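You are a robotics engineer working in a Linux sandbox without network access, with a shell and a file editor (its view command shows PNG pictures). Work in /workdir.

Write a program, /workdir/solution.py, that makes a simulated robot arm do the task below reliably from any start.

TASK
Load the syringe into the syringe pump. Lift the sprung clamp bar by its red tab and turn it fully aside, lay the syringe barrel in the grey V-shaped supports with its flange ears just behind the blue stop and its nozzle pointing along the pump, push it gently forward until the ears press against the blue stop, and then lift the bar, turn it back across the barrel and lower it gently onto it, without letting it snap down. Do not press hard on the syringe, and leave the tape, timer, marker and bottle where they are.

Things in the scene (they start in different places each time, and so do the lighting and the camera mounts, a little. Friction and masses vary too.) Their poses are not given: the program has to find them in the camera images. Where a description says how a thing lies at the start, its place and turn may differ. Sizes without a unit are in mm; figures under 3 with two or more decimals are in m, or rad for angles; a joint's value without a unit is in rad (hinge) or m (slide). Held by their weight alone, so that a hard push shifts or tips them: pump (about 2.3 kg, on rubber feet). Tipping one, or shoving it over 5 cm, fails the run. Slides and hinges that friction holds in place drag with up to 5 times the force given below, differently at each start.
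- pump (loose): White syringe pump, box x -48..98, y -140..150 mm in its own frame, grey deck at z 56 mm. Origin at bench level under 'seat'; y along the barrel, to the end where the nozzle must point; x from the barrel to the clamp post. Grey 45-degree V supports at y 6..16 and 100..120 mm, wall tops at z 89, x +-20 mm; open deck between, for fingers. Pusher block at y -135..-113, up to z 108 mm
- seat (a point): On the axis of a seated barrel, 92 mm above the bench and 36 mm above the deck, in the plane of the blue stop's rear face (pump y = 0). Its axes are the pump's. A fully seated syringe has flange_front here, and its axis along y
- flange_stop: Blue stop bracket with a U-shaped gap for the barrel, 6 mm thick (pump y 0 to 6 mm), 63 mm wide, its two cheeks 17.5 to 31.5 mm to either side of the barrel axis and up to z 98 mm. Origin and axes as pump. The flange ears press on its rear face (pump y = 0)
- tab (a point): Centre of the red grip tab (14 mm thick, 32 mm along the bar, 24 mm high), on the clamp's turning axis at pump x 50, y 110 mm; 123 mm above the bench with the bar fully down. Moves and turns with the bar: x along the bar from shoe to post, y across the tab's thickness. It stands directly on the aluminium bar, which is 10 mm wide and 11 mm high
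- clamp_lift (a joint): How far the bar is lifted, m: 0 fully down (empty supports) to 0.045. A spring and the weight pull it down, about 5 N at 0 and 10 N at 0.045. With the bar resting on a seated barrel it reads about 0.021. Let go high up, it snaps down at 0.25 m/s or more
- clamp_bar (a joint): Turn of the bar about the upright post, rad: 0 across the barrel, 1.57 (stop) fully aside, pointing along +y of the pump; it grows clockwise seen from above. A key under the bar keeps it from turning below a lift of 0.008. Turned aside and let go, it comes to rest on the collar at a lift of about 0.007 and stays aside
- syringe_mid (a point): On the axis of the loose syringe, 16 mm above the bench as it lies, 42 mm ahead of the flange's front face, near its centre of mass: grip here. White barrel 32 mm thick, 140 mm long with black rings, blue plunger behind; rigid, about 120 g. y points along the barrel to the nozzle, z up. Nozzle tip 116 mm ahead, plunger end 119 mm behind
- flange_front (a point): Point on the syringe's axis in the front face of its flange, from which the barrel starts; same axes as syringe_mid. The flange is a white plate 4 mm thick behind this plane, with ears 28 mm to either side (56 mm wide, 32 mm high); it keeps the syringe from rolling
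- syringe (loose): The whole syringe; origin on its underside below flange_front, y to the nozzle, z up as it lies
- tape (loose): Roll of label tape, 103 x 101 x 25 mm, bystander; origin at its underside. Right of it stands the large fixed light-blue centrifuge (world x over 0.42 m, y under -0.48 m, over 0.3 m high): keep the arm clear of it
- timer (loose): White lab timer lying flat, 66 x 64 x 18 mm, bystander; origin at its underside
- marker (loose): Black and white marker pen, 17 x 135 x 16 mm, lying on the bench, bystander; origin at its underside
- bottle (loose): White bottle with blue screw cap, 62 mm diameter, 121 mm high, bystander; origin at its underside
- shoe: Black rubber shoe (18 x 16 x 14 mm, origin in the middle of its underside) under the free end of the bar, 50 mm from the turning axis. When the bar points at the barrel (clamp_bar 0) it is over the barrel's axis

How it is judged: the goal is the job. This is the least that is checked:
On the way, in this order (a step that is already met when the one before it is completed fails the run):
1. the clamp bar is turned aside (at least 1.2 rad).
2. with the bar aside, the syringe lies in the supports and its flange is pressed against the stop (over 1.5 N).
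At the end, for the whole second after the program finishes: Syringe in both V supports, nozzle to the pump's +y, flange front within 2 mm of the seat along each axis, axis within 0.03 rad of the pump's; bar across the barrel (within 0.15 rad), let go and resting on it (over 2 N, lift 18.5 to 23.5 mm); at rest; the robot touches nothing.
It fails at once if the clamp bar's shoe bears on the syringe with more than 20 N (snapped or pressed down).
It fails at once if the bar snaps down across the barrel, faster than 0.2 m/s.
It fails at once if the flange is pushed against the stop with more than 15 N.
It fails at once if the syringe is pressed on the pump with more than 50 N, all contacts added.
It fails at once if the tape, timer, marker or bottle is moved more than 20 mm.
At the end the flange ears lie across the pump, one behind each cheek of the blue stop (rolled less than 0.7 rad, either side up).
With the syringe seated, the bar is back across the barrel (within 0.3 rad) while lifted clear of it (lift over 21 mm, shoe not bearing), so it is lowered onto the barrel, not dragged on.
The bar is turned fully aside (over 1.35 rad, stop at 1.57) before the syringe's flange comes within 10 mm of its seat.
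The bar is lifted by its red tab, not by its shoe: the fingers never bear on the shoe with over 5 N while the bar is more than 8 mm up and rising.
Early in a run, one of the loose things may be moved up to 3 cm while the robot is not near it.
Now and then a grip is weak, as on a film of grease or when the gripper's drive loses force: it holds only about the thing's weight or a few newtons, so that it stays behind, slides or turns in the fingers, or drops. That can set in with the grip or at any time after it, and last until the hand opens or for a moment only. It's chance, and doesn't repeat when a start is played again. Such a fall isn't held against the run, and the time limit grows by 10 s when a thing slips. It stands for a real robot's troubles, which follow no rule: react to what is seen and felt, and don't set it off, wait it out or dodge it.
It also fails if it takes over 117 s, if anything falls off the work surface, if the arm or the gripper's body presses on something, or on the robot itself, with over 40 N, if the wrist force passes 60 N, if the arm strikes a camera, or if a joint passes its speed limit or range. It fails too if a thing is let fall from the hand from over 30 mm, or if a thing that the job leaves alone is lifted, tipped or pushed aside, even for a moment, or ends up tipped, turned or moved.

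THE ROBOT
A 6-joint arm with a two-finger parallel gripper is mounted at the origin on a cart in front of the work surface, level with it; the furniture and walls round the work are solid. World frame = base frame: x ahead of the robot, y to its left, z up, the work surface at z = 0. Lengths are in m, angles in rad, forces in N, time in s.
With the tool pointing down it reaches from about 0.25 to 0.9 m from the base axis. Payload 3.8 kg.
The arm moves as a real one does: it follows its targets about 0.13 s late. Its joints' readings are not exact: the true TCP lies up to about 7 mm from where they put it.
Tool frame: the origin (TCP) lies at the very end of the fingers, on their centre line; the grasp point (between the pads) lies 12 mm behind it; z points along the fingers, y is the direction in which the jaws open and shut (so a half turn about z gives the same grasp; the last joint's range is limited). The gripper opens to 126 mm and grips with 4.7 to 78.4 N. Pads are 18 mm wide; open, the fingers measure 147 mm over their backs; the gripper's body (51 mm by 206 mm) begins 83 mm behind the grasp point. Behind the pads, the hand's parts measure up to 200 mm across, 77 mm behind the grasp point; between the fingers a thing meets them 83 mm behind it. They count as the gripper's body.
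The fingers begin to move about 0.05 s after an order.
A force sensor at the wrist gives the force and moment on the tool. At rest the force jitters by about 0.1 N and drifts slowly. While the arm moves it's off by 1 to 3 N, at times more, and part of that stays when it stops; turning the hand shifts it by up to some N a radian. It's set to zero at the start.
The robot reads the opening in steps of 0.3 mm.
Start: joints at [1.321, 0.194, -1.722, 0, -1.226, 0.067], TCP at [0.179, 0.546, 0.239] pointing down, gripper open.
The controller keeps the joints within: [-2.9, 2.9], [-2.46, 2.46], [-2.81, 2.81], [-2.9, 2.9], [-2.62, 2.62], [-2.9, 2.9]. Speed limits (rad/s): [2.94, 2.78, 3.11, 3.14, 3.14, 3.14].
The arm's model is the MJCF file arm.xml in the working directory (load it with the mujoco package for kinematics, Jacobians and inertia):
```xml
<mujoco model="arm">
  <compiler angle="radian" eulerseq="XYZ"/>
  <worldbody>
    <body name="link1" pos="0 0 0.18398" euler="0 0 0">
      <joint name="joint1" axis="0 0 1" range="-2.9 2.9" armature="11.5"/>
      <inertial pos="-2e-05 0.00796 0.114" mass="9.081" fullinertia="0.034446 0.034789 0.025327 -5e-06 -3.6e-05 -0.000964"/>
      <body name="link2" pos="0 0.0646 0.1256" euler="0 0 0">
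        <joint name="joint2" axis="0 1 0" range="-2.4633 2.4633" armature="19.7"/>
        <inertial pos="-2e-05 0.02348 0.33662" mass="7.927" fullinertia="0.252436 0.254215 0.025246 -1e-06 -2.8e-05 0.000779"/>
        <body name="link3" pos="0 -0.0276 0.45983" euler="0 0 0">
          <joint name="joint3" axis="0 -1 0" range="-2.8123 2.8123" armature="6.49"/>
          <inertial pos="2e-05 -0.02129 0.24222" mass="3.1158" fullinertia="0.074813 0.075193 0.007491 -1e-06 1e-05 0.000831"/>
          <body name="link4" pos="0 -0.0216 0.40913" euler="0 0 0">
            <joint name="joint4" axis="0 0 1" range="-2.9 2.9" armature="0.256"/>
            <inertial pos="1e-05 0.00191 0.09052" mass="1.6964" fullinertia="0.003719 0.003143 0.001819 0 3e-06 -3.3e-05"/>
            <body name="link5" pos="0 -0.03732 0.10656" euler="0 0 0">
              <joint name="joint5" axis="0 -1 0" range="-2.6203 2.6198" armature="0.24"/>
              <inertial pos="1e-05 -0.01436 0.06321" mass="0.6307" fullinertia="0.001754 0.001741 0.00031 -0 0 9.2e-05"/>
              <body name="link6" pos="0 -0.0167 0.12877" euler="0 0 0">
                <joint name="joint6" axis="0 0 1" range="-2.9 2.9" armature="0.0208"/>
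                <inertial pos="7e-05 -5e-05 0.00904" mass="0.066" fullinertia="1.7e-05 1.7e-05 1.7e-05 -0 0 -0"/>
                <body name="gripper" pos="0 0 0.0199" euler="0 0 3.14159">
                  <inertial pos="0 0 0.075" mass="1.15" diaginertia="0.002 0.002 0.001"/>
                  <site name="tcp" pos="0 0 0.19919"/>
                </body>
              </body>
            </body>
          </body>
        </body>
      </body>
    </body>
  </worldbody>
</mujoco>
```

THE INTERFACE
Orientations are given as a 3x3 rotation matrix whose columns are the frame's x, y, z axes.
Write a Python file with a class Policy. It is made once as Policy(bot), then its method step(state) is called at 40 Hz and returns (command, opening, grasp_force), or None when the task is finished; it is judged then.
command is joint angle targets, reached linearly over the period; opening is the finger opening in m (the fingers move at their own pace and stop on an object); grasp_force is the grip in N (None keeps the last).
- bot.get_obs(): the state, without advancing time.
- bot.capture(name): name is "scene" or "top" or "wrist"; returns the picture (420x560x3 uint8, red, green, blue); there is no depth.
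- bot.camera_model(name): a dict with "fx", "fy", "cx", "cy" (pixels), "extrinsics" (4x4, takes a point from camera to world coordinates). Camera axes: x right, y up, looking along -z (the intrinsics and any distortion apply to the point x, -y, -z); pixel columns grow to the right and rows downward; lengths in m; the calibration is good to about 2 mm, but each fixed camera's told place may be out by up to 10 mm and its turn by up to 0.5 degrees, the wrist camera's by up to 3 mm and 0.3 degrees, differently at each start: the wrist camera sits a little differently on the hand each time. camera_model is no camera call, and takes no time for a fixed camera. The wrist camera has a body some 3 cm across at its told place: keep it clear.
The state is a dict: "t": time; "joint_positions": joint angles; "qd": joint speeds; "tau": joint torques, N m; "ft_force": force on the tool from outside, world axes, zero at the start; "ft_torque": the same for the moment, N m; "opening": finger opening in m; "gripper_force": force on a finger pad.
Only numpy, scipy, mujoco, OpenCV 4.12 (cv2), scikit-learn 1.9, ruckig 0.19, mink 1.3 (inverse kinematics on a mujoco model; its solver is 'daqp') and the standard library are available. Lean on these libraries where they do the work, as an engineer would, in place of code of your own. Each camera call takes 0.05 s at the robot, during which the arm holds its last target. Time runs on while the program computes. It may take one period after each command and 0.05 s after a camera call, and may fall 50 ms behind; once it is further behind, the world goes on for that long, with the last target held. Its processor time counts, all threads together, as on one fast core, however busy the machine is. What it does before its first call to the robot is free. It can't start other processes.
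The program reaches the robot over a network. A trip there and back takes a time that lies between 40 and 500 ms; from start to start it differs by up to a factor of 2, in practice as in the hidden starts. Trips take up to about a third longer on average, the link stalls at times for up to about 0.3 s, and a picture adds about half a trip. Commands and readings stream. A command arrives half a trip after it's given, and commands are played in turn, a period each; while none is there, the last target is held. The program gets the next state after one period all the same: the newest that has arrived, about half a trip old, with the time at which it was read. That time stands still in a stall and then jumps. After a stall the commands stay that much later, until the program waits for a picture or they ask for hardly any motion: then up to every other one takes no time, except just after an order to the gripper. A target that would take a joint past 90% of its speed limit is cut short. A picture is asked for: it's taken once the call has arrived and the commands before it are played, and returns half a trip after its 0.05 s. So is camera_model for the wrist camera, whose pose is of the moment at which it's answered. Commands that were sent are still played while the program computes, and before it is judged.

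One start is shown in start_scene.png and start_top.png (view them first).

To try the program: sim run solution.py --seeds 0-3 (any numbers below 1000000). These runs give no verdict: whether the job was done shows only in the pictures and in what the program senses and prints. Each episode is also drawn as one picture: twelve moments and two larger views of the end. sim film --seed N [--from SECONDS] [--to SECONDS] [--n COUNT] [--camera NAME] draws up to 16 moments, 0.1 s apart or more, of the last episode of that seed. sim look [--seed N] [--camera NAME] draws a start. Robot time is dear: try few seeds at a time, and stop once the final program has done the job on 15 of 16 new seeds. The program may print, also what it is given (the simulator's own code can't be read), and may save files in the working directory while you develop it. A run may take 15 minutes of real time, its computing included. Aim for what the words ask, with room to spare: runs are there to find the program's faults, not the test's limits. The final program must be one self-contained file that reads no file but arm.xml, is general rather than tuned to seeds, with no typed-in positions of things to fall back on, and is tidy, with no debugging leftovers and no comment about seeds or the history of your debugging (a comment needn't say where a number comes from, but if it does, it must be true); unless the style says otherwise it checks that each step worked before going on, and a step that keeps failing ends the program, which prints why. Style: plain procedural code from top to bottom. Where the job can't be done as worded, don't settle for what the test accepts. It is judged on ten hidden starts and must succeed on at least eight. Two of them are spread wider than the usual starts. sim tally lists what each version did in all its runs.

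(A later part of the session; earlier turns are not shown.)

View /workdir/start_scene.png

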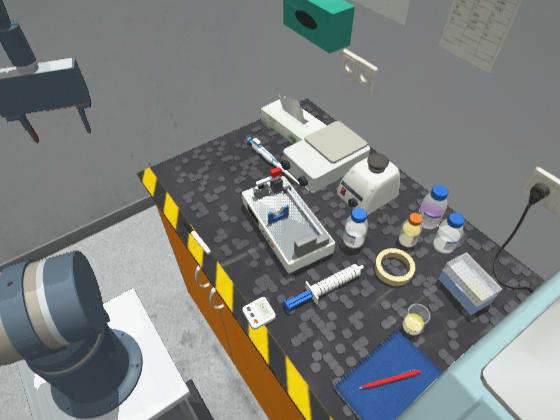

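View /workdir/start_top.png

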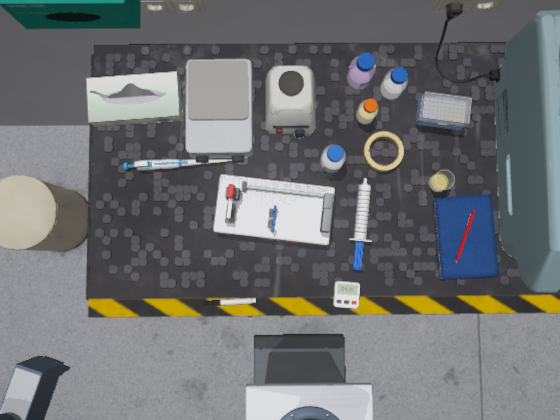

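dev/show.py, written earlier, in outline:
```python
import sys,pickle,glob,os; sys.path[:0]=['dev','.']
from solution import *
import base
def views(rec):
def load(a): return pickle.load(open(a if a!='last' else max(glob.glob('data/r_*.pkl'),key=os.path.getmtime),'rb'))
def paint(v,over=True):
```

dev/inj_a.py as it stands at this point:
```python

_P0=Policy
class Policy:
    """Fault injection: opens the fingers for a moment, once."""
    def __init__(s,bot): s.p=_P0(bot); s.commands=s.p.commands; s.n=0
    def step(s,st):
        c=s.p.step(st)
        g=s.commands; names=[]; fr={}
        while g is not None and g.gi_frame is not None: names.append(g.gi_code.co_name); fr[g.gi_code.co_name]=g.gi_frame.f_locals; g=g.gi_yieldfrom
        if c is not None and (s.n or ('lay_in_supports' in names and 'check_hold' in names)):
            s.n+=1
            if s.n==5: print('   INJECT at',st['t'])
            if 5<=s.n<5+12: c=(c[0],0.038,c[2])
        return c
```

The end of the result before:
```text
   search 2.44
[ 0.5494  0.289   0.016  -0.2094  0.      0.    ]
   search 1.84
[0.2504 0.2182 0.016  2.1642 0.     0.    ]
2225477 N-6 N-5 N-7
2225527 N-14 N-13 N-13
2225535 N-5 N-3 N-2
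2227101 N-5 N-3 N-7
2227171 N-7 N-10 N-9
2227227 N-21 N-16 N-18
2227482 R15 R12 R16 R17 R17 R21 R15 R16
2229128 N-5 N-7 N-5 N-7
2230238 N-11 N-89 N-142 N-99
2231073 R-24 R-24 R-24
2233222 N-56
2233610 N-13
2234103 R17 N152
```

```bash
cd /workdir && cat > dev/ear.py <<'E'

_lay=lay_in_supports; _plan=plan_grasp; _n=[0]
def plan_grasp(scene, leans, room):
    return _plan(scene,(0.3,),0.016) if _n[0]==0 else _plan(scene,leans,room)
def lay_in_supports(robot, scene):
    _n[0]+=1
    if _n[0]==1:
        yield from put_back(robot, scene, -1.2)
        yield from move(robot, at_travel_height(grasp_frame(scene.bench_spot,0.044)))
        raise StepFailed('INJECT: stood on an ear')
    yield from _lay(robot, scene)
E
mk(){ sed "s/COND/$2/; s/DELAY/$3/g; s/OPEN/$4/" dev/inj.tmpl > dev/inj_$1.py; cat solution.py $5 dev/inj_$1.py dev/rec.py > dev/t_$1.py; }
mk a "False" 5 0.038 dev/ear.py
mk b "'lay_in_supports' in names and 'check_hold' in names" 5 0.038
sim run dev/t_a.py --seeds 22 | grep -v "   tab\|search"; sim run dev/t_b.py --seeds 4 | grep -v "   tab\|search"
```

```text
seed 22: stopped at 30.40 s: the arm or the gripper's body pressed on something with over 40 N (arm wrist2 on centrifuge_c12) (30.4 s, 0.73 s of it while the program computed)
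  peaks (forces smoothed over 0.04 s; joint_speed as a share of its limit): {'wrist_N': 10.19, 'joint_speed': 0.66}
  printed:
       pump [503.3 169.2   5.   72.6   0.    0.    0.    0.9] 152 172
      2.8 s  find pump: done
       gripped [ 1.2 -9.9  2.2]
       lag 0.6 38 [-1.1  0.2] [ 1.9  4.1 -6.2]
       rested -2.3 -4.0 [ 3.1  3.  -2.8]
       pump [ 502.7  169.     4.2   71.7    0.     0.     7.5 1579.6] 130 176
     18.9 s  open bar: done
       syringe [ 498.8 -248.2   19.7 1651.2    0.     0. ] 135 518 469 711.0
       grasp 0.3 [137] 0.51
       syringe [ 497.8 -250.3   44.3 1643.9    0.     0.7] 261 535 610 914.0
       held [  42.8   -0.4    5.6 1566.3    3.3 -300. ] [-0.8  1.2 -1.4 -5.3  1.8  0. ]
seed 22 drawn, picture: /workdir/pics/film_22_22.png
1 run
seed 4: ran (108.41 s, 4.12 s of it while the program computed)
  peaks (forces smoothed over 0.04 s; joint_speed as a share of its limit): {'wrist_N': 29.15, 'joint_speed': 0.75}
  printed:
       pump [ 547.   257.3    5.5 -158.8    0.     0.     0.    -0.7] 151 168
      2.9 s  find pump: done
       gripped [-1.2 -8.8  3.1]
       lag 0.7 16 [-0.  -0.1] [ 1.5  0.7 -5.9]
       rested -2.5 -3.4 [ 5.1  2.5 -2.5]
       pump [ 547.3  257.3    4.7 -158.8    0.     0.     7.4 1584.5] 125 169
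     18.3 s  open bar: done
       syringe [ 466.4 -114.6   18.8 1987.     0.     0. ] 135 458 413 646.0
       grasp 0 [144, 144, 144, 144, 144, 144, 144] 0.64
       syringe [ 466.4 -115.1   43.5 1987.1    0.     0.9] 269 489 549 862.0
       held [  43.6   -0.1    9.9 1571.3    1.4   -0. ] [-0.1  0.4 -1.1  0.5  1.4 -0. ]
       INJECT at 30.6667
     31.5 s  load syringe: the syringe slipped out of the fingers
       syringe [ 552.7  287.1   46.7 -161.3  -79.1    0. ] 140 138 463 47.25
       syringe [ 535.9  182.7   51.9 2983.8    0.     0. ] 121 0 0 80.0
       syringe [ 552.8  288.    50.5 -161.8  134.4    0. ] 130 207 541 116.9921875
       syringe [ 535.9  182.4   52.2 2983.7    0.     0. ] 120 0 0 80.0
       syringe [ 551.9  286.8   32.  -147.1 -334.3    0. ] 124 129 338 -50.796875
       syringe [ 535.9  182.6   46.4 2983.6  -93.2    0. ] 135 0 0 76.0
       syringe [ 550.6  274.    64.3 -157.9    0.    -0. ] 142 191 505 171.5078125
       syringe [ 535.9  182.5   52.5 2983.7    0.     0. ] 120 0 0 81.0
       syringe [ 550.6  274.    64.8 -157.3    0.     0. ] 142 195 506 161.625
       syringe [ 535.8  182.3   52.5 2983.7    0.     0. ] 120 0 0 81.0
       syringe [ 550.3  273.1   53.4 -153.8 -309.7    0. ] 191 94 371 50.5390625
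       syringe [ 535.8  182.6   48.8 2983.1  -54.6    0. ] 136 0 0 80.0
       syringe [ 551.2  279.3   87.4 -164.8  -68.2    0. ] 147 250 596 223.75
       syringe [ 537.   188.4   65.4 2985.4  162.7    0. ] 153 0 0 98.0
       syringe [ 552.4  283.2   94.4 -163.   398.1   -0. ] 127 226 751 267.39453125
       syringe [ 537.2  189.4   67.9 2986.1  229.3    0. ] 155 0 0 98.0
       syringe [ 552.2  284.6   57.8 -155.3 -115.7   -0. ] 150 153 477 112.0
       syringe [ 536.8  188.1   52.8 2981.9 -145.2    0. ] 155 0 0 97.0
       syringe [ 551.5  279.5   91.2 -160.6   87.2    0. ] 157 689 658 891.0
       syringe [ 537.   188.4   65.7 2985.5  167.4    0. ] 153 0 0 98.0
       syringe [ 552.2  279.2  106.1 -168.4  272.8    0. ] 64 175 770 129.73046875
       syringe [ 537.2  189.5   68.5 2986.8  234.4    0. ] 155 0 0 98.0
       syringe [ 552.1  278.3   85.5 -147.1 -216.6    0. ] 142 173 518 58.0
       syringe [ 536.8  187.9   53.8 2982.6 -134.7    0. ] 154 0 0 97.0
       grasp 0 [33, 29, 37, 27, 43, 26, 50] -2.34
       syringe [ 550.7  279.1  116.3 -167.9   76.6    0.2] 211 505 601 813.0
       held [  44.6   -0.3   11.1 1563.2  -10.8   -0.7] [ -0.3  -0.6   0.1  -7.6 -10.8  -0.7]
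       landed True -4.3 [0.2 0.8 4.5]
     57.5 s  load syringe: the syringe may have rolled, so it is laid flat on the bench first
       syringe [ 465.  -112.5   19.3 1988.6    0.     0. ] 134 486 433 699.0
       grasp 0 [145, 145, 145, 145, 145, 145, 145] 0.64
       syringe [ 464.5 -113.2   43.2 1989.9    0.     1.3] 267 492 546 859.0
       held [  42.9   -0.1    9.2 1571.8    1.3   -0. ] [-0.1  1.1 -1.8  1.   1.3 -0. ]
       syringe [ 544.2  286.2  188.4 -159.6    0.    -0.7] 256 486 569 844.0
       held [  42.5   -0.1    8.1 1571.3    1.7   -0. ] [-0.1  0.5 -1.1 -0.5  0.4  0. ]
       syringe [ 546.   249.9  120.3 -160.3    0.     1.1] 260 487 579 852.0
       held [  42.2   -0.2    7.6 1570.3    3.     0. ] [-0.   0.2 -0.5 -1.   1.3  0. ]
       landed True -3.0 [-0.8  0.   2.8]
       syringe [ 546.1  248.7   97.8 -158.8    0.     0. ] 184 784 756 1066.0
       pump [ 547.4  257.4    4.4 -159.     0.     0.     8.1 1584.2] 115 85
       in seat [ 0.1 -8.8  1.4  0.3  0.   0. ]
     78.1 s  load syringe: done
       pressed 6.1 [ 0.7 -0.1 -0.1]
       syringe [ 547.6  257.9   97.9 -157.6    0.     0. ] 185 803 770 1121.0
       pump [ 547.5  257.3    4.2 -158.2    0.     0.     8.6 1583.4] 112 47
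       in seat [0.  0.5 1.7 0.6 0.  0. ]
     90.4 s  press home: done
       gripped [ 1.1 -1.6  0. ]
       lag 0.8 38 [-0.5 -0.5] [ 3.5  3.6 -7.1]
       rested -2.4 -3.9 [ 3.3  4.1 -3.8]
       syringe [ 547.7  259.2   97.1 -162.6    0.     0. ] 154 656 675 749.375
       pump [ 547.5  258.8    4.6 -160.2    0.     0.    22.2   -3.5] 168 47
       in seat [ 0.1  0.4  0.5 -2.5  0.   0. ]
    106.8 s  close bar: done
    The syringe is loaded and clamped.
    saved data/r_2236170.pkl
seed 4 drawn, picture: /workdir/pics/film_23_4.png
1 run
```

```bash
cd /workdir && python - <<'E'
import sys; sys.path.insert(0,'dev')
from show import *
rec=load('data/r_2236170.pkl')
for n,c,s in rec['log']:
    if norm(s['ft_force'])>14: print('%.2f'%s['t'],np.round(s['ft_force'],1),(base.fk(s['joint_positions'])[:3,3]*1000).round(1),round(s['opening']*1000,1),n[2:])
V=views(rec); sheet([paint(v,False) for v in V if 36<v.t<60][:4])
E
```

View /workdir/m.png

```text
54.61 [-1.6  2.7 15.2] [ 425.5 -132.8    3.9] 31.9 ['transfer:900', 'put_back:854', 'set_down:839', 'open_fingers:571', 'wait_until:510', 'hold:501']
54.63 [-2.   2.7 16.5] [ 425.5 -132.8    3.9] 31.9 ['transfer:900', 'put_back:854', 'set_down:839', 'open_fingers:571', 'wait_until:510', 'hold:501']
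54.66 [-2.2  3.1 17.8] [ 425.5 -132.8    3.9] 31.9 ['transfer:900', 'put_back:854', 'set_down:839', 'open_fingers:571', 'wait_until:510', 'hold:501']
54.68 [-2.2  3.1 19.1] [ 425.5 -132.8    3.9] 31.9 ['transfer:900', 'put_back:854', 'set_down:839', 'open_fingers:571', 'wait_until:510', 'hold:501']
54.71 [-2.4  3.2 21. ] [ 425.5 -132.8    3.9] 31.9 ['transfer:900', 'put_back:854', 'set_down:839', 'open_fingers:571', 'wait_until:510', 'hold:501']
54.73 [-2.6  3.6 22.6] [ 425.5 -132.8    3.9] 31.9 ['transfer:900', 'put_back:854', 'set_down:839', 'open_fingers:571', 'wait_until:510', 'hold:501']
54.76 [-2.9  3.8 24.4] [ 425.5 -132.8    3.8] 31.9 ['transfer:900', 'put_back:854', 'set_down:839', 'open_fingers:571', 'wait_until:510', 'hold:501']
54.78 [-3.3  3.7 26.1] [ 425.5 -132.8    3.8] 31.9 ['transfer:900', 'put_back:854', 'set_down:839', 'open_fingers:571', 'wait_until:510', 'hold:501']
54.80 [-2.6  5.  27.2] [ 425.5 -132.8    3.8] 31.9 ['transfer:900', 'put_back:854', 'set_down:839', 'open_fingers:571', 'wait_until:510', 'hold:501']
54.83 [-3.1  5.3 28. ] [ 425.5 -132.8    3.8] 31.9 ['transfer:900', 'put_back:854', 'set_down:839', 'open_fingers:571', 'wait_until:510', 'hold:501']
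54.86 [-3.5  5.4 28.4] [ 425.5 -132.8    3.8] 31.9 ['transfer:900', 'put_back:854', 'set_down:839', 'open_fingers:571', 'wait_until:510', 'hold:501']
54.88 [-3.6  5.4 28.4] [ 425.5 -132.8    3.8] 31.9 ['transfer:900', 'put_back:854', 'set_down:839', 'open_fingers:571', 'wait_until:510', 'hold:501']
54.91 [-3.6  5.4 28.5] [ 425.5 -132.8    3.8] 31.9 ['transfer:900', 'put_back:854', 'set_down:839', 'open_fingers:571', 'wait_until:510', 'hold:501']
54.93 [-3.6  5.5 28.5] [ 425.5 -132.8    3.8] 31.9 ['transfer:900', 'put_back:854', 'set_down:839', 'open_fingers:571', 'wait_until:510', 'hold:501']
54.96 [-3.5  5.5 28.5] [ 425.5 -132.8    3.8] 31.9 ['transfer:900', 'put_back:854', 'set_down:839', 'open_fingers:571', 'wait_until:510', 'hold:501']
54.98 [-3.5  5.4 28.8] [ 425.5 -132.8    3.8] 31.9 ['transfer:900', 'put_back:854', 'set_down:839', 'open_fingers:571', 'wait_until:510', 'hold:501']
55.01 [-3.4  5.4 28.6] [ 425.5 -132.8    3.8] 31.9 ['transfer:900', 'put_back:854', 'set_down:839', 'open_fingers:571', 'wait_until:510', 'hold:501']
55.02 [-3.5  5.4 28.6] [ 425.5 -132.8    3.8] 31.9 ['transfer:900', 'put_back:854', 'set_down:839', 'open_fingers:571', 'wait_until:510', 'hold:501']
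55.06 [-3.3  5.4 28.5] [ 425.5 -132.8    3.8] 31.9 ['transfer:900', 'put_back:854', 'set_down:839', 'open_fingers:571', 'wait_until:510', 'hold:501']
55.08 [-3.6  5.6 28.6] [ 425.5 -132.8    3.8] 31.9 ['transfer:900', 'put_back:854', 'set_down:839', 'open_fingers:571', 'wait_until:510', 'hold:501']
55.11 [-3.5  5.5 28.5] [ 425.5 -132.8    3.8] 31.9 ['transfer:900', 'put_back:854', 'set_down:839', 'open_fingers:571', 'wait_until:510', 'hold:501']
55.12 [-3.4  5.3 28.7] [ 425.5 -132.8    3.8] 31.9 ['transfer:900', 'put_back:854', 'set_down:839', 'open_fingers:571', 'wait_until:510', 'hold:501']
55.16 [-3.6  5.4 28.8] [ 425.5 -132.8    3.8] 31.9 ['transfer:900', 'put_back:854', 'set_down:839', 'open_fingers:571', 'wait_until:510', 'hold:501']
55.18 [-3.6  5.5 28.3] [ 425.5 -132.8    3.8] 31.9 ['transfer:900', 'put_back:854', 'set_down:839', 'open_fingers:571', 'wait_until:510', 'hold:501']
55.20 [-3.5  5.3 28.6] [ 425.5 -132.8    3.8] 31.9 ['transfer:900', 'put_back:854', 'set_down:839', 'open_fingers:571', 'wait_until:510', 'hold:501']
55.23 [-3.5  5.4 28.5] [ 425.5 -132.8    3.8] 31.9 ['transfer:900', 'put_back:854', 'set_down:839', 'open_fingers:571', 'wait_until:510', 'hold:501']
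55.26 [-3.5  5.3 28.7] [ 425.5 -132.8    3.8] 31.9 ['transfer:900', 'put_back:854', 'set_down:839', 'open_fingers:571', 'wait_until:510', 'hold:501']
55.27 [-3.5  5.3 28.6] [ 425.5 -132.8    3.8] 31.9 ['transfer:900', 'put_back:854', 'set_down:839', 'open_fingers:571', 'wait_until:510', 'hold:501']
55.31 [-3.6  5.2 28.6] [ 425.5 -132.8    3.8] 31.9 ['transfer:900', 'put_back:854', 'set_down:839', 'open_fingers:571', 'wait_until:510', 'hold:501']
55.33 [-3.5  5.4 28.7] [ 425.5 -132.8    3.8] 31.9 ['transfer:900', 'put_back:854', 'set_down:839', 'open_fingers:571', 'wait_until:510', 'hold:501']
55.36 [-3.6  5.5 28.5] [ 425.5 -132.8    3.8] 31.9 ['transfer:900', 'put_back:854', 'set_down:839', 'open_fingers:571', 'wait_until:510', 'hold:501']
55.38 [-3.5  5.5 28.7] [ 425.5 -132.8    3.8] 31.9 ['transfer:900', 'put_back:854', 'set_down:839', 'open_fingers:571', 'wait_until:510', 'hold:501']
55.40 [-3.5  5.4 28.6] [ 425.5 -132.8    3.8] 31.9 ['transfer:900', 'put_back:854', 'set_down:839', 'open_fingers:571', 'wait_until:510', 'hold:501']
55.42 [-3.6  5.5 28.5] [ 425.5 -132.8    3.8] 31.9 ['transfer:900', 'put_back:854', 'set_down:839', 'open_fingers:571', 'wait_until:510', 'hold:501']
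55.46 [-3.5  5.3 28.6] [ 425.5 -132.8    3.8] 31.9 ['transfer:900', 'put_back:854', 'set_down:839', 'open_fingers:571', 'wait_until:510', 'hold:501']
55.48 [-3.5  5.4 28.6] [ 425.5 -132.8    3.8] 31.9 ['transfer:900', 'put_back:854', 'set_down:839', 'open_fingers:571', 'wait_until:510', 'hold:501']
55.51 [-3.5  5.4 28.6] [ 425.5 -132.8    3.8] 31.9 ['transfer:900', 'put_back:854', 'set_down:839', 'open_fingers:571', 'wait_until:510', 'hold:501']
55.53 [-3.5  5.5 28.5] [ 425.5 -132.8    3.8] 31.9 ['transfer:900', 'put_back:854', 'set_down:839', 'open_fingers:571', 'wait_until:510', 'hold:501']
55.56 [-3.5  5.3 28.5] [ 425.5 -132.8    3.8] 31.9 ['transfer:900', 'put_back:854', 'set_down:839', 'open_fingers:571', 'wait_until:510', 'hold:501']
55.58 [-3.5  5.5 28.5] [ 425.5 -132.8    3.8] 31.9 ['transfer:900', 'put_back:854', 'set_down:839', 'open_fingers:571', 'wait_until:510', 'hold:501']
55.61 [-3.5  5.5 28.7] [ 425.5 -132.8    3.8] 31.9 ['transfer:900', 'put_back:854', 'set_down:839', 'open_fingers:571', 'wait_until:510', 'hold:501']
55.63 [-3.6  5.3 28.6] [ 425.5 -132.8    3.8] 31.9 ['transfer:900', 'put_back:854', 'set_down:839', 'open_fingers:571', 'wait_until:510', 'hold:501']
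55.65 [-3.5  5.6 28.7] [ 425.5 -132.8    3.8] 31.9 ['transfer:900', 'put_back:854', 'set_down:839', 'open_fingers:571', 'wait_until:510', 'hold:501']
55.68 [-3.6  5.2 28.5] [ 425.5 -132.8    3.8] 31.9 ['transfer:900', 'put_back:854', 'set_down:839', 'open_fingers:571', 'wait_until:510', 'hold:501']
55.71 [-3.5  5.4 28.7] [ 425.5 -132.8    3.8] 31.9 ['transfer:900', 'put_back:854', 'set_down:839', 'open_fingers:571', 'wait_until:510', 'hold:501']
55.73 [-3.4  5.4 28.5] [ 425.5 -132.8    3.8] 31.9 ['transfer:900', 'put_back:854', 'set_down:839', 'open_fingers:571', 'wait_until:510', 'hold:501']
55.76 [-3.4  5.6 28.5] [ 425.5 -132.8    3.8] 31.9 ['transfer:900', 'put_back:854', 'set_down:839', 'open_fingers:571', 'wait_until:510', 'hold:501']
55.78 [-3.5  5.5 28.6] [ 425.5 -132.8    3.8] 31.9 ['transfer:900', 'put_back:854', 'set_down:839', 'open_fingers:571', 'wait_until:510', 'hold:501']
55.81 [-3.5  5.5 28.6] [ 425.5 -132.8    3.8] 31.9 ['transfer:900', 'put_back:854', 'set_down:839', 'open_fingers:571', 'wait_until:510', 'hold:501']
55.83 [-3.4  5.4 28.6] [ 425.5 -132.8    3.8] 31.9 ['transfer:900', 'put_back:854', 'set_down:839', 'open_fingers:571', 'wait_until:510', 'hold:501']
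55.86 [-3.4  5.4 28.6] [ 425.5 -132.8    3.8] 31.9 ['transfer:900', 'put_back:854', 'set_down:839', 'open_fingers:571', 'wait_until:510', 'hold:501']
55.88 [-3.5  5.5 28.5] [ 425.5 -132.8    3.8] 31.9 ['transfer:900', 'put_back:854', 'set_down:839', 'open_fingers:571', 'wait_until:510', 'hold:501']
55.91 [-3.4  5.5 28.8] [ 425.5 -132.8    3.8] 31.9 ['transfer:900', 'put_back:854', 'set_down:839', 'open_fingers:571', 'wait_until:510', 'hold:501']
55.93 [-3.6  5.4 28.7] [ 425.5 -132.8    3.8] 31.9 ['transfer:900', 'put_back:854', 'set_down:839', 'open_fingers:571', 'wait_until:510', 'hold:501']
55.95 [-3.6  5.5 28.6] [ 425.5 -132.8    3.8] 31.9 ['transfer:900', 'put_back:854', 'set_down:839', 'open_fingers:571', 'wait_until:510', 'hold:501']
55.98 [-3.5  5.5 28.5] [ 425.5 -132.8    3.8] 31.9 ['transfer:900', 'put_back:854', 'set_down:839', 'open_fingers:571', 'wait_until:510', 'hold:501']
56.01 [-3.6  5.4 28.5] [ 425.5 -132.8    3.8] 31.9 ['transfer:900', 'put_back:854', 'set_down:839', 'open_fingers:571', 'wait_until:510', 'hold:501']
56.03 [-3.5  5.5 28.6] [ 425.5 -132.8    3.8] 31.9 ['transfer:900', 'put_back:854', 'set_down:839', 'open_fingers:571', 'wait_until:510', 'hold:501']
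56.06 [-3.5  5.4 28.6] [ 425.5 -132.8    3.8] 31.9 ['transfer:900', 'put_back:854', 'set_down:839', 'open_fingers:571', 'wait_until:510', 'hold:501']
56.08 [-3.5  5.5 28.6] [ 425.5 -132.8    3.8] 31.9 ['transfer:900', 'put_back:854', 'set_down:839', 'open_fingers:571', 'wait_until:510', 'hold:501']
56.11 [-3.4  5.5 28.6] [ 425.5 -132.8    3.8] 31.9 ['transfer:900', 'put_back:854', 'set_down:839', 'open_fingers:571', 'wait_until:510', 'hold:501']
56.13 [-3.5  5.3 28.5] [ 425.5 -132.8    3.8] 31.9 ['transfer:900', 'put_back:854', 'set_down:839', 'open_fingers:571', 'wait_until:510', 'hold:501']
56.16 [-3.6  5.3 28.6] [ 425.5 -132.8    3.8] 31.9 ['transfer:900', 'put_back:854', 'set_down:839', 'open_fingers:571', 'wait_until:510', 'hold:501']
56.18 [-3.5  5.4 28.7] [ 425.5 -132.8    3.8] 31.9 ['transfer:900', 'put_back:854', 'set_down:839', 'open_fingers:571', 'wait_until:510', 'hold:501']
56.21 [-3.4  5.6 28.6] [ 425.5 -132.8    3.8] 31.9 ['transfer:900', 'put_back:854', 'set_down:839', 'open_fingers:571', 'wait_until:510', 'hold:501']
56.23 [-3.4  5.3 28.5] [ 425.5 -132.8    3.8] 31.9 ['transfer:900', 'put_back:854', 'set_down:839', 'open_fingers:571', 'wait_until:510', 'hold:501']
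56.26 [-3.3  5.5 28.6] [ 425.5 -132.8    3.8] 31.9 ['transfer:900', 'put_back:854', 'set_down:839', 'open_fingers:571', 'wait_until:510', 'hold:501']
56.28 [-3.5  5.4 28.6] [ 425.5 -132.8    3.8] 31.9 ['transfer:900', 'put_back:854', 'set_down:839', 'open_fingers:571', 'wait_until:510', 'hold:501']
56.31 [-3.6  5.4 28.6] [ 425.5 -132.8    3.8] 31.9 ['transfer:900', 'put_back:854', 'set_down:839', 'open_fingers:571', 'wait_until:510', 'hold:501']
56.33 [-3.5  5.4 28.5] [ 425.5 -132.8    3.8] 31.9 ['transfer:900', 'put_back:854', 'set_down:839', 'open_fingers:571', 'wait_until:510', 'hold:501']
56.35 [-3.6  5.3 28.6] [ 425.5 -132.8    3.8] 31.9 ['transfer:900', 'put_back:854', 'set_down:839', 'open_fingers:571', 'wait_until:510', 'hold:501']
56.38 [-3.5  5.4 28.6] [ 425.5 -132.8    3.8] 31.9 ['transfer:900', 'put_back:854', 'set_down:839', 'open_fingers:571', 'wait_until:510', 'hold:501']
56.41 [-3.6  5.5 28.6] [ 425.5 -132.8    3.8] 31.9 ['transfer:900', 'put_back:854', 'set_down:839', 'open_fingers:571', 'wait_until:510', 'hold:501']
56.43 [-3.6  5.2 28.6] [ 425.5 -132.8    3.8] 31.9 ['transfer:900', 'put_back:854', 'set_down:839', 'open_fingers:571', 'wait_until:510', 'hold:501']
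56.46 [-3.4  5.5 28.6] [ 425.5 -132.8    3.8] 31.9 ['transfer:900', 'put_back:854', 'set_down:839', 'open_fingers:571', 'wait_until:510', 'hold:501']
56.48 [-3.5  5.4 28.6] [ 425.5 -132.8    3.8] 31.9 ['transfer:900', 'put_back:854', 'set_down:839', 'open_fingers:571', 'wait_until:510', 'hold:501']
56.50 [-3.5  5.4 28.6] [ 425.5 -132.8    3.8] 31.9 ['transfer:900', 'put_back:854', 'set_down:839', 'open_fingers:571', 'wait_until:510', 'hold:501']
56.53 [-3.5  5.4 28.6] [ 425.5 -132.8    3.8] 31.9 ['transfer:900', 'put_back:854', 'set_down:841', 'rise:589', 'move:534', 'command:494']
56.55 [-3.4  5.4 28.6] [ 425.5 -132.8    3.8] 31.9 ['transfer:900', 'put_back:854', 'set_down:841', 'rise:589', 'move:534', 'command:494']
56.58 [-3.5  5.4 28.5] [ 425.5 -132.8    3.8] 31.9 ['transfer:900', 'put_back:854', 'set_down:841', 'rise:589', 'move:534', 'command:494']
56.61 [-3.5  5.3 28.5] [ 425.5 -132.8    3.8] 31.9 ['transfer:900', 'put_back:854', 'set_down:841', 'rise:589', 'move:534', 'command:494']
56.63 [-3.6  5.3 28.5] [ 425.5 -132.8    3.8] 31.9 ['transfer:900', 'put_back:854', 'set_down:841', 'rise:589', 'move:534', 'command:494']
56.66 [-3.5  5.4 28.5] [ 425.5 -132.8    3.8] 31.9 ['transfer:900', 'put_back:854', 'set_down:841', 'rise:589', 'move:534', 'command:494']
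56.68 [-3.6  5.2 28.5] [ 425.5 -132.8    3.8] 31.9 ['transfer:900', 'put_back:854', 'set_down:841', 'rise:589', 'move:534', 'command:494']
56.71 [-3.5  5.3 28.7] [ 425.5 -132.8    3.8] 31.9 ['transfer:900', 'put_back:854', 'set_down:841', 'rise:589', 'move:534', 'command:494']
56.73 [-3.5  5.5 28.5] [ 425.5 -132.8    3.8] 31.9 ['transfer:900', 'put_back:854', 'set_down:841', 'rise:589', 'move:534', 'command:494']
56.76 [-3.5  5.4 28.4] [ 425.5 -132.8    3.8] 31.9 ['transfer:900', 'put_back:854', 'set_down:841', 'rise:589', 'move:534', 'command:494']
56.78 [-3.5  5.5 28.4] [ 425.5 -132.8    3.8] 31.9 ['transfer:900', 'put_back:854', 'set_down:841', 'rise:589', 'move:534', 'command:494']
56.80 [-3.6  5.4 28.6] [ 425.5 -132.8    3.8] 31.9 ['transfer:900', 'put_back:854', 'set_down:841', 'rise:589', 'move:534', 'command:494']
56.83 [-3.4  5.3 28.6] [ 425.5 -132.8    3.8] 31.9 ['transfer:900', 'put_back:854', 'set_down:841', 'rise:589', 'move:534', 'command:494']
56.86 [-3.5  5.4 28.6] [ 425.5 -132.8    3.8] 31.9 ['transfer:900', 'put_back:854', 'set_down:841', 'rise:589', 'move:534', 'command:494']
56.88 [-3.5  5.3 28.5] [ 425.5 -132.8    3.8] 31.9 ['transfer:900', 'put_back:854', 'set_down:841', 'rise:589', 'move:534', 'command:494']
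56.91 [-3.6  5.5 28.5] [ 425.5 -132.8    3.8] 31.9 ['transfer:900', 'put_back:854', 'set_down:841', 'rise:589', 'move:534', 'command:494']
56.92 [-3.5  5.3 28.5] [ 425.5 -132.8    3.8] 31.9 ['transfer:900', 'put_back:854', 'set_down:841', 'rise:589', 'move:534', 'command:494']
56.96 [-3.   5.2 23.3] [ 425.5 -132.8    3.8] 31.9 ['transfer:900', 'put_back:854', 'set_down:841', 'rise:589', 'move:534', 'command:494']
```

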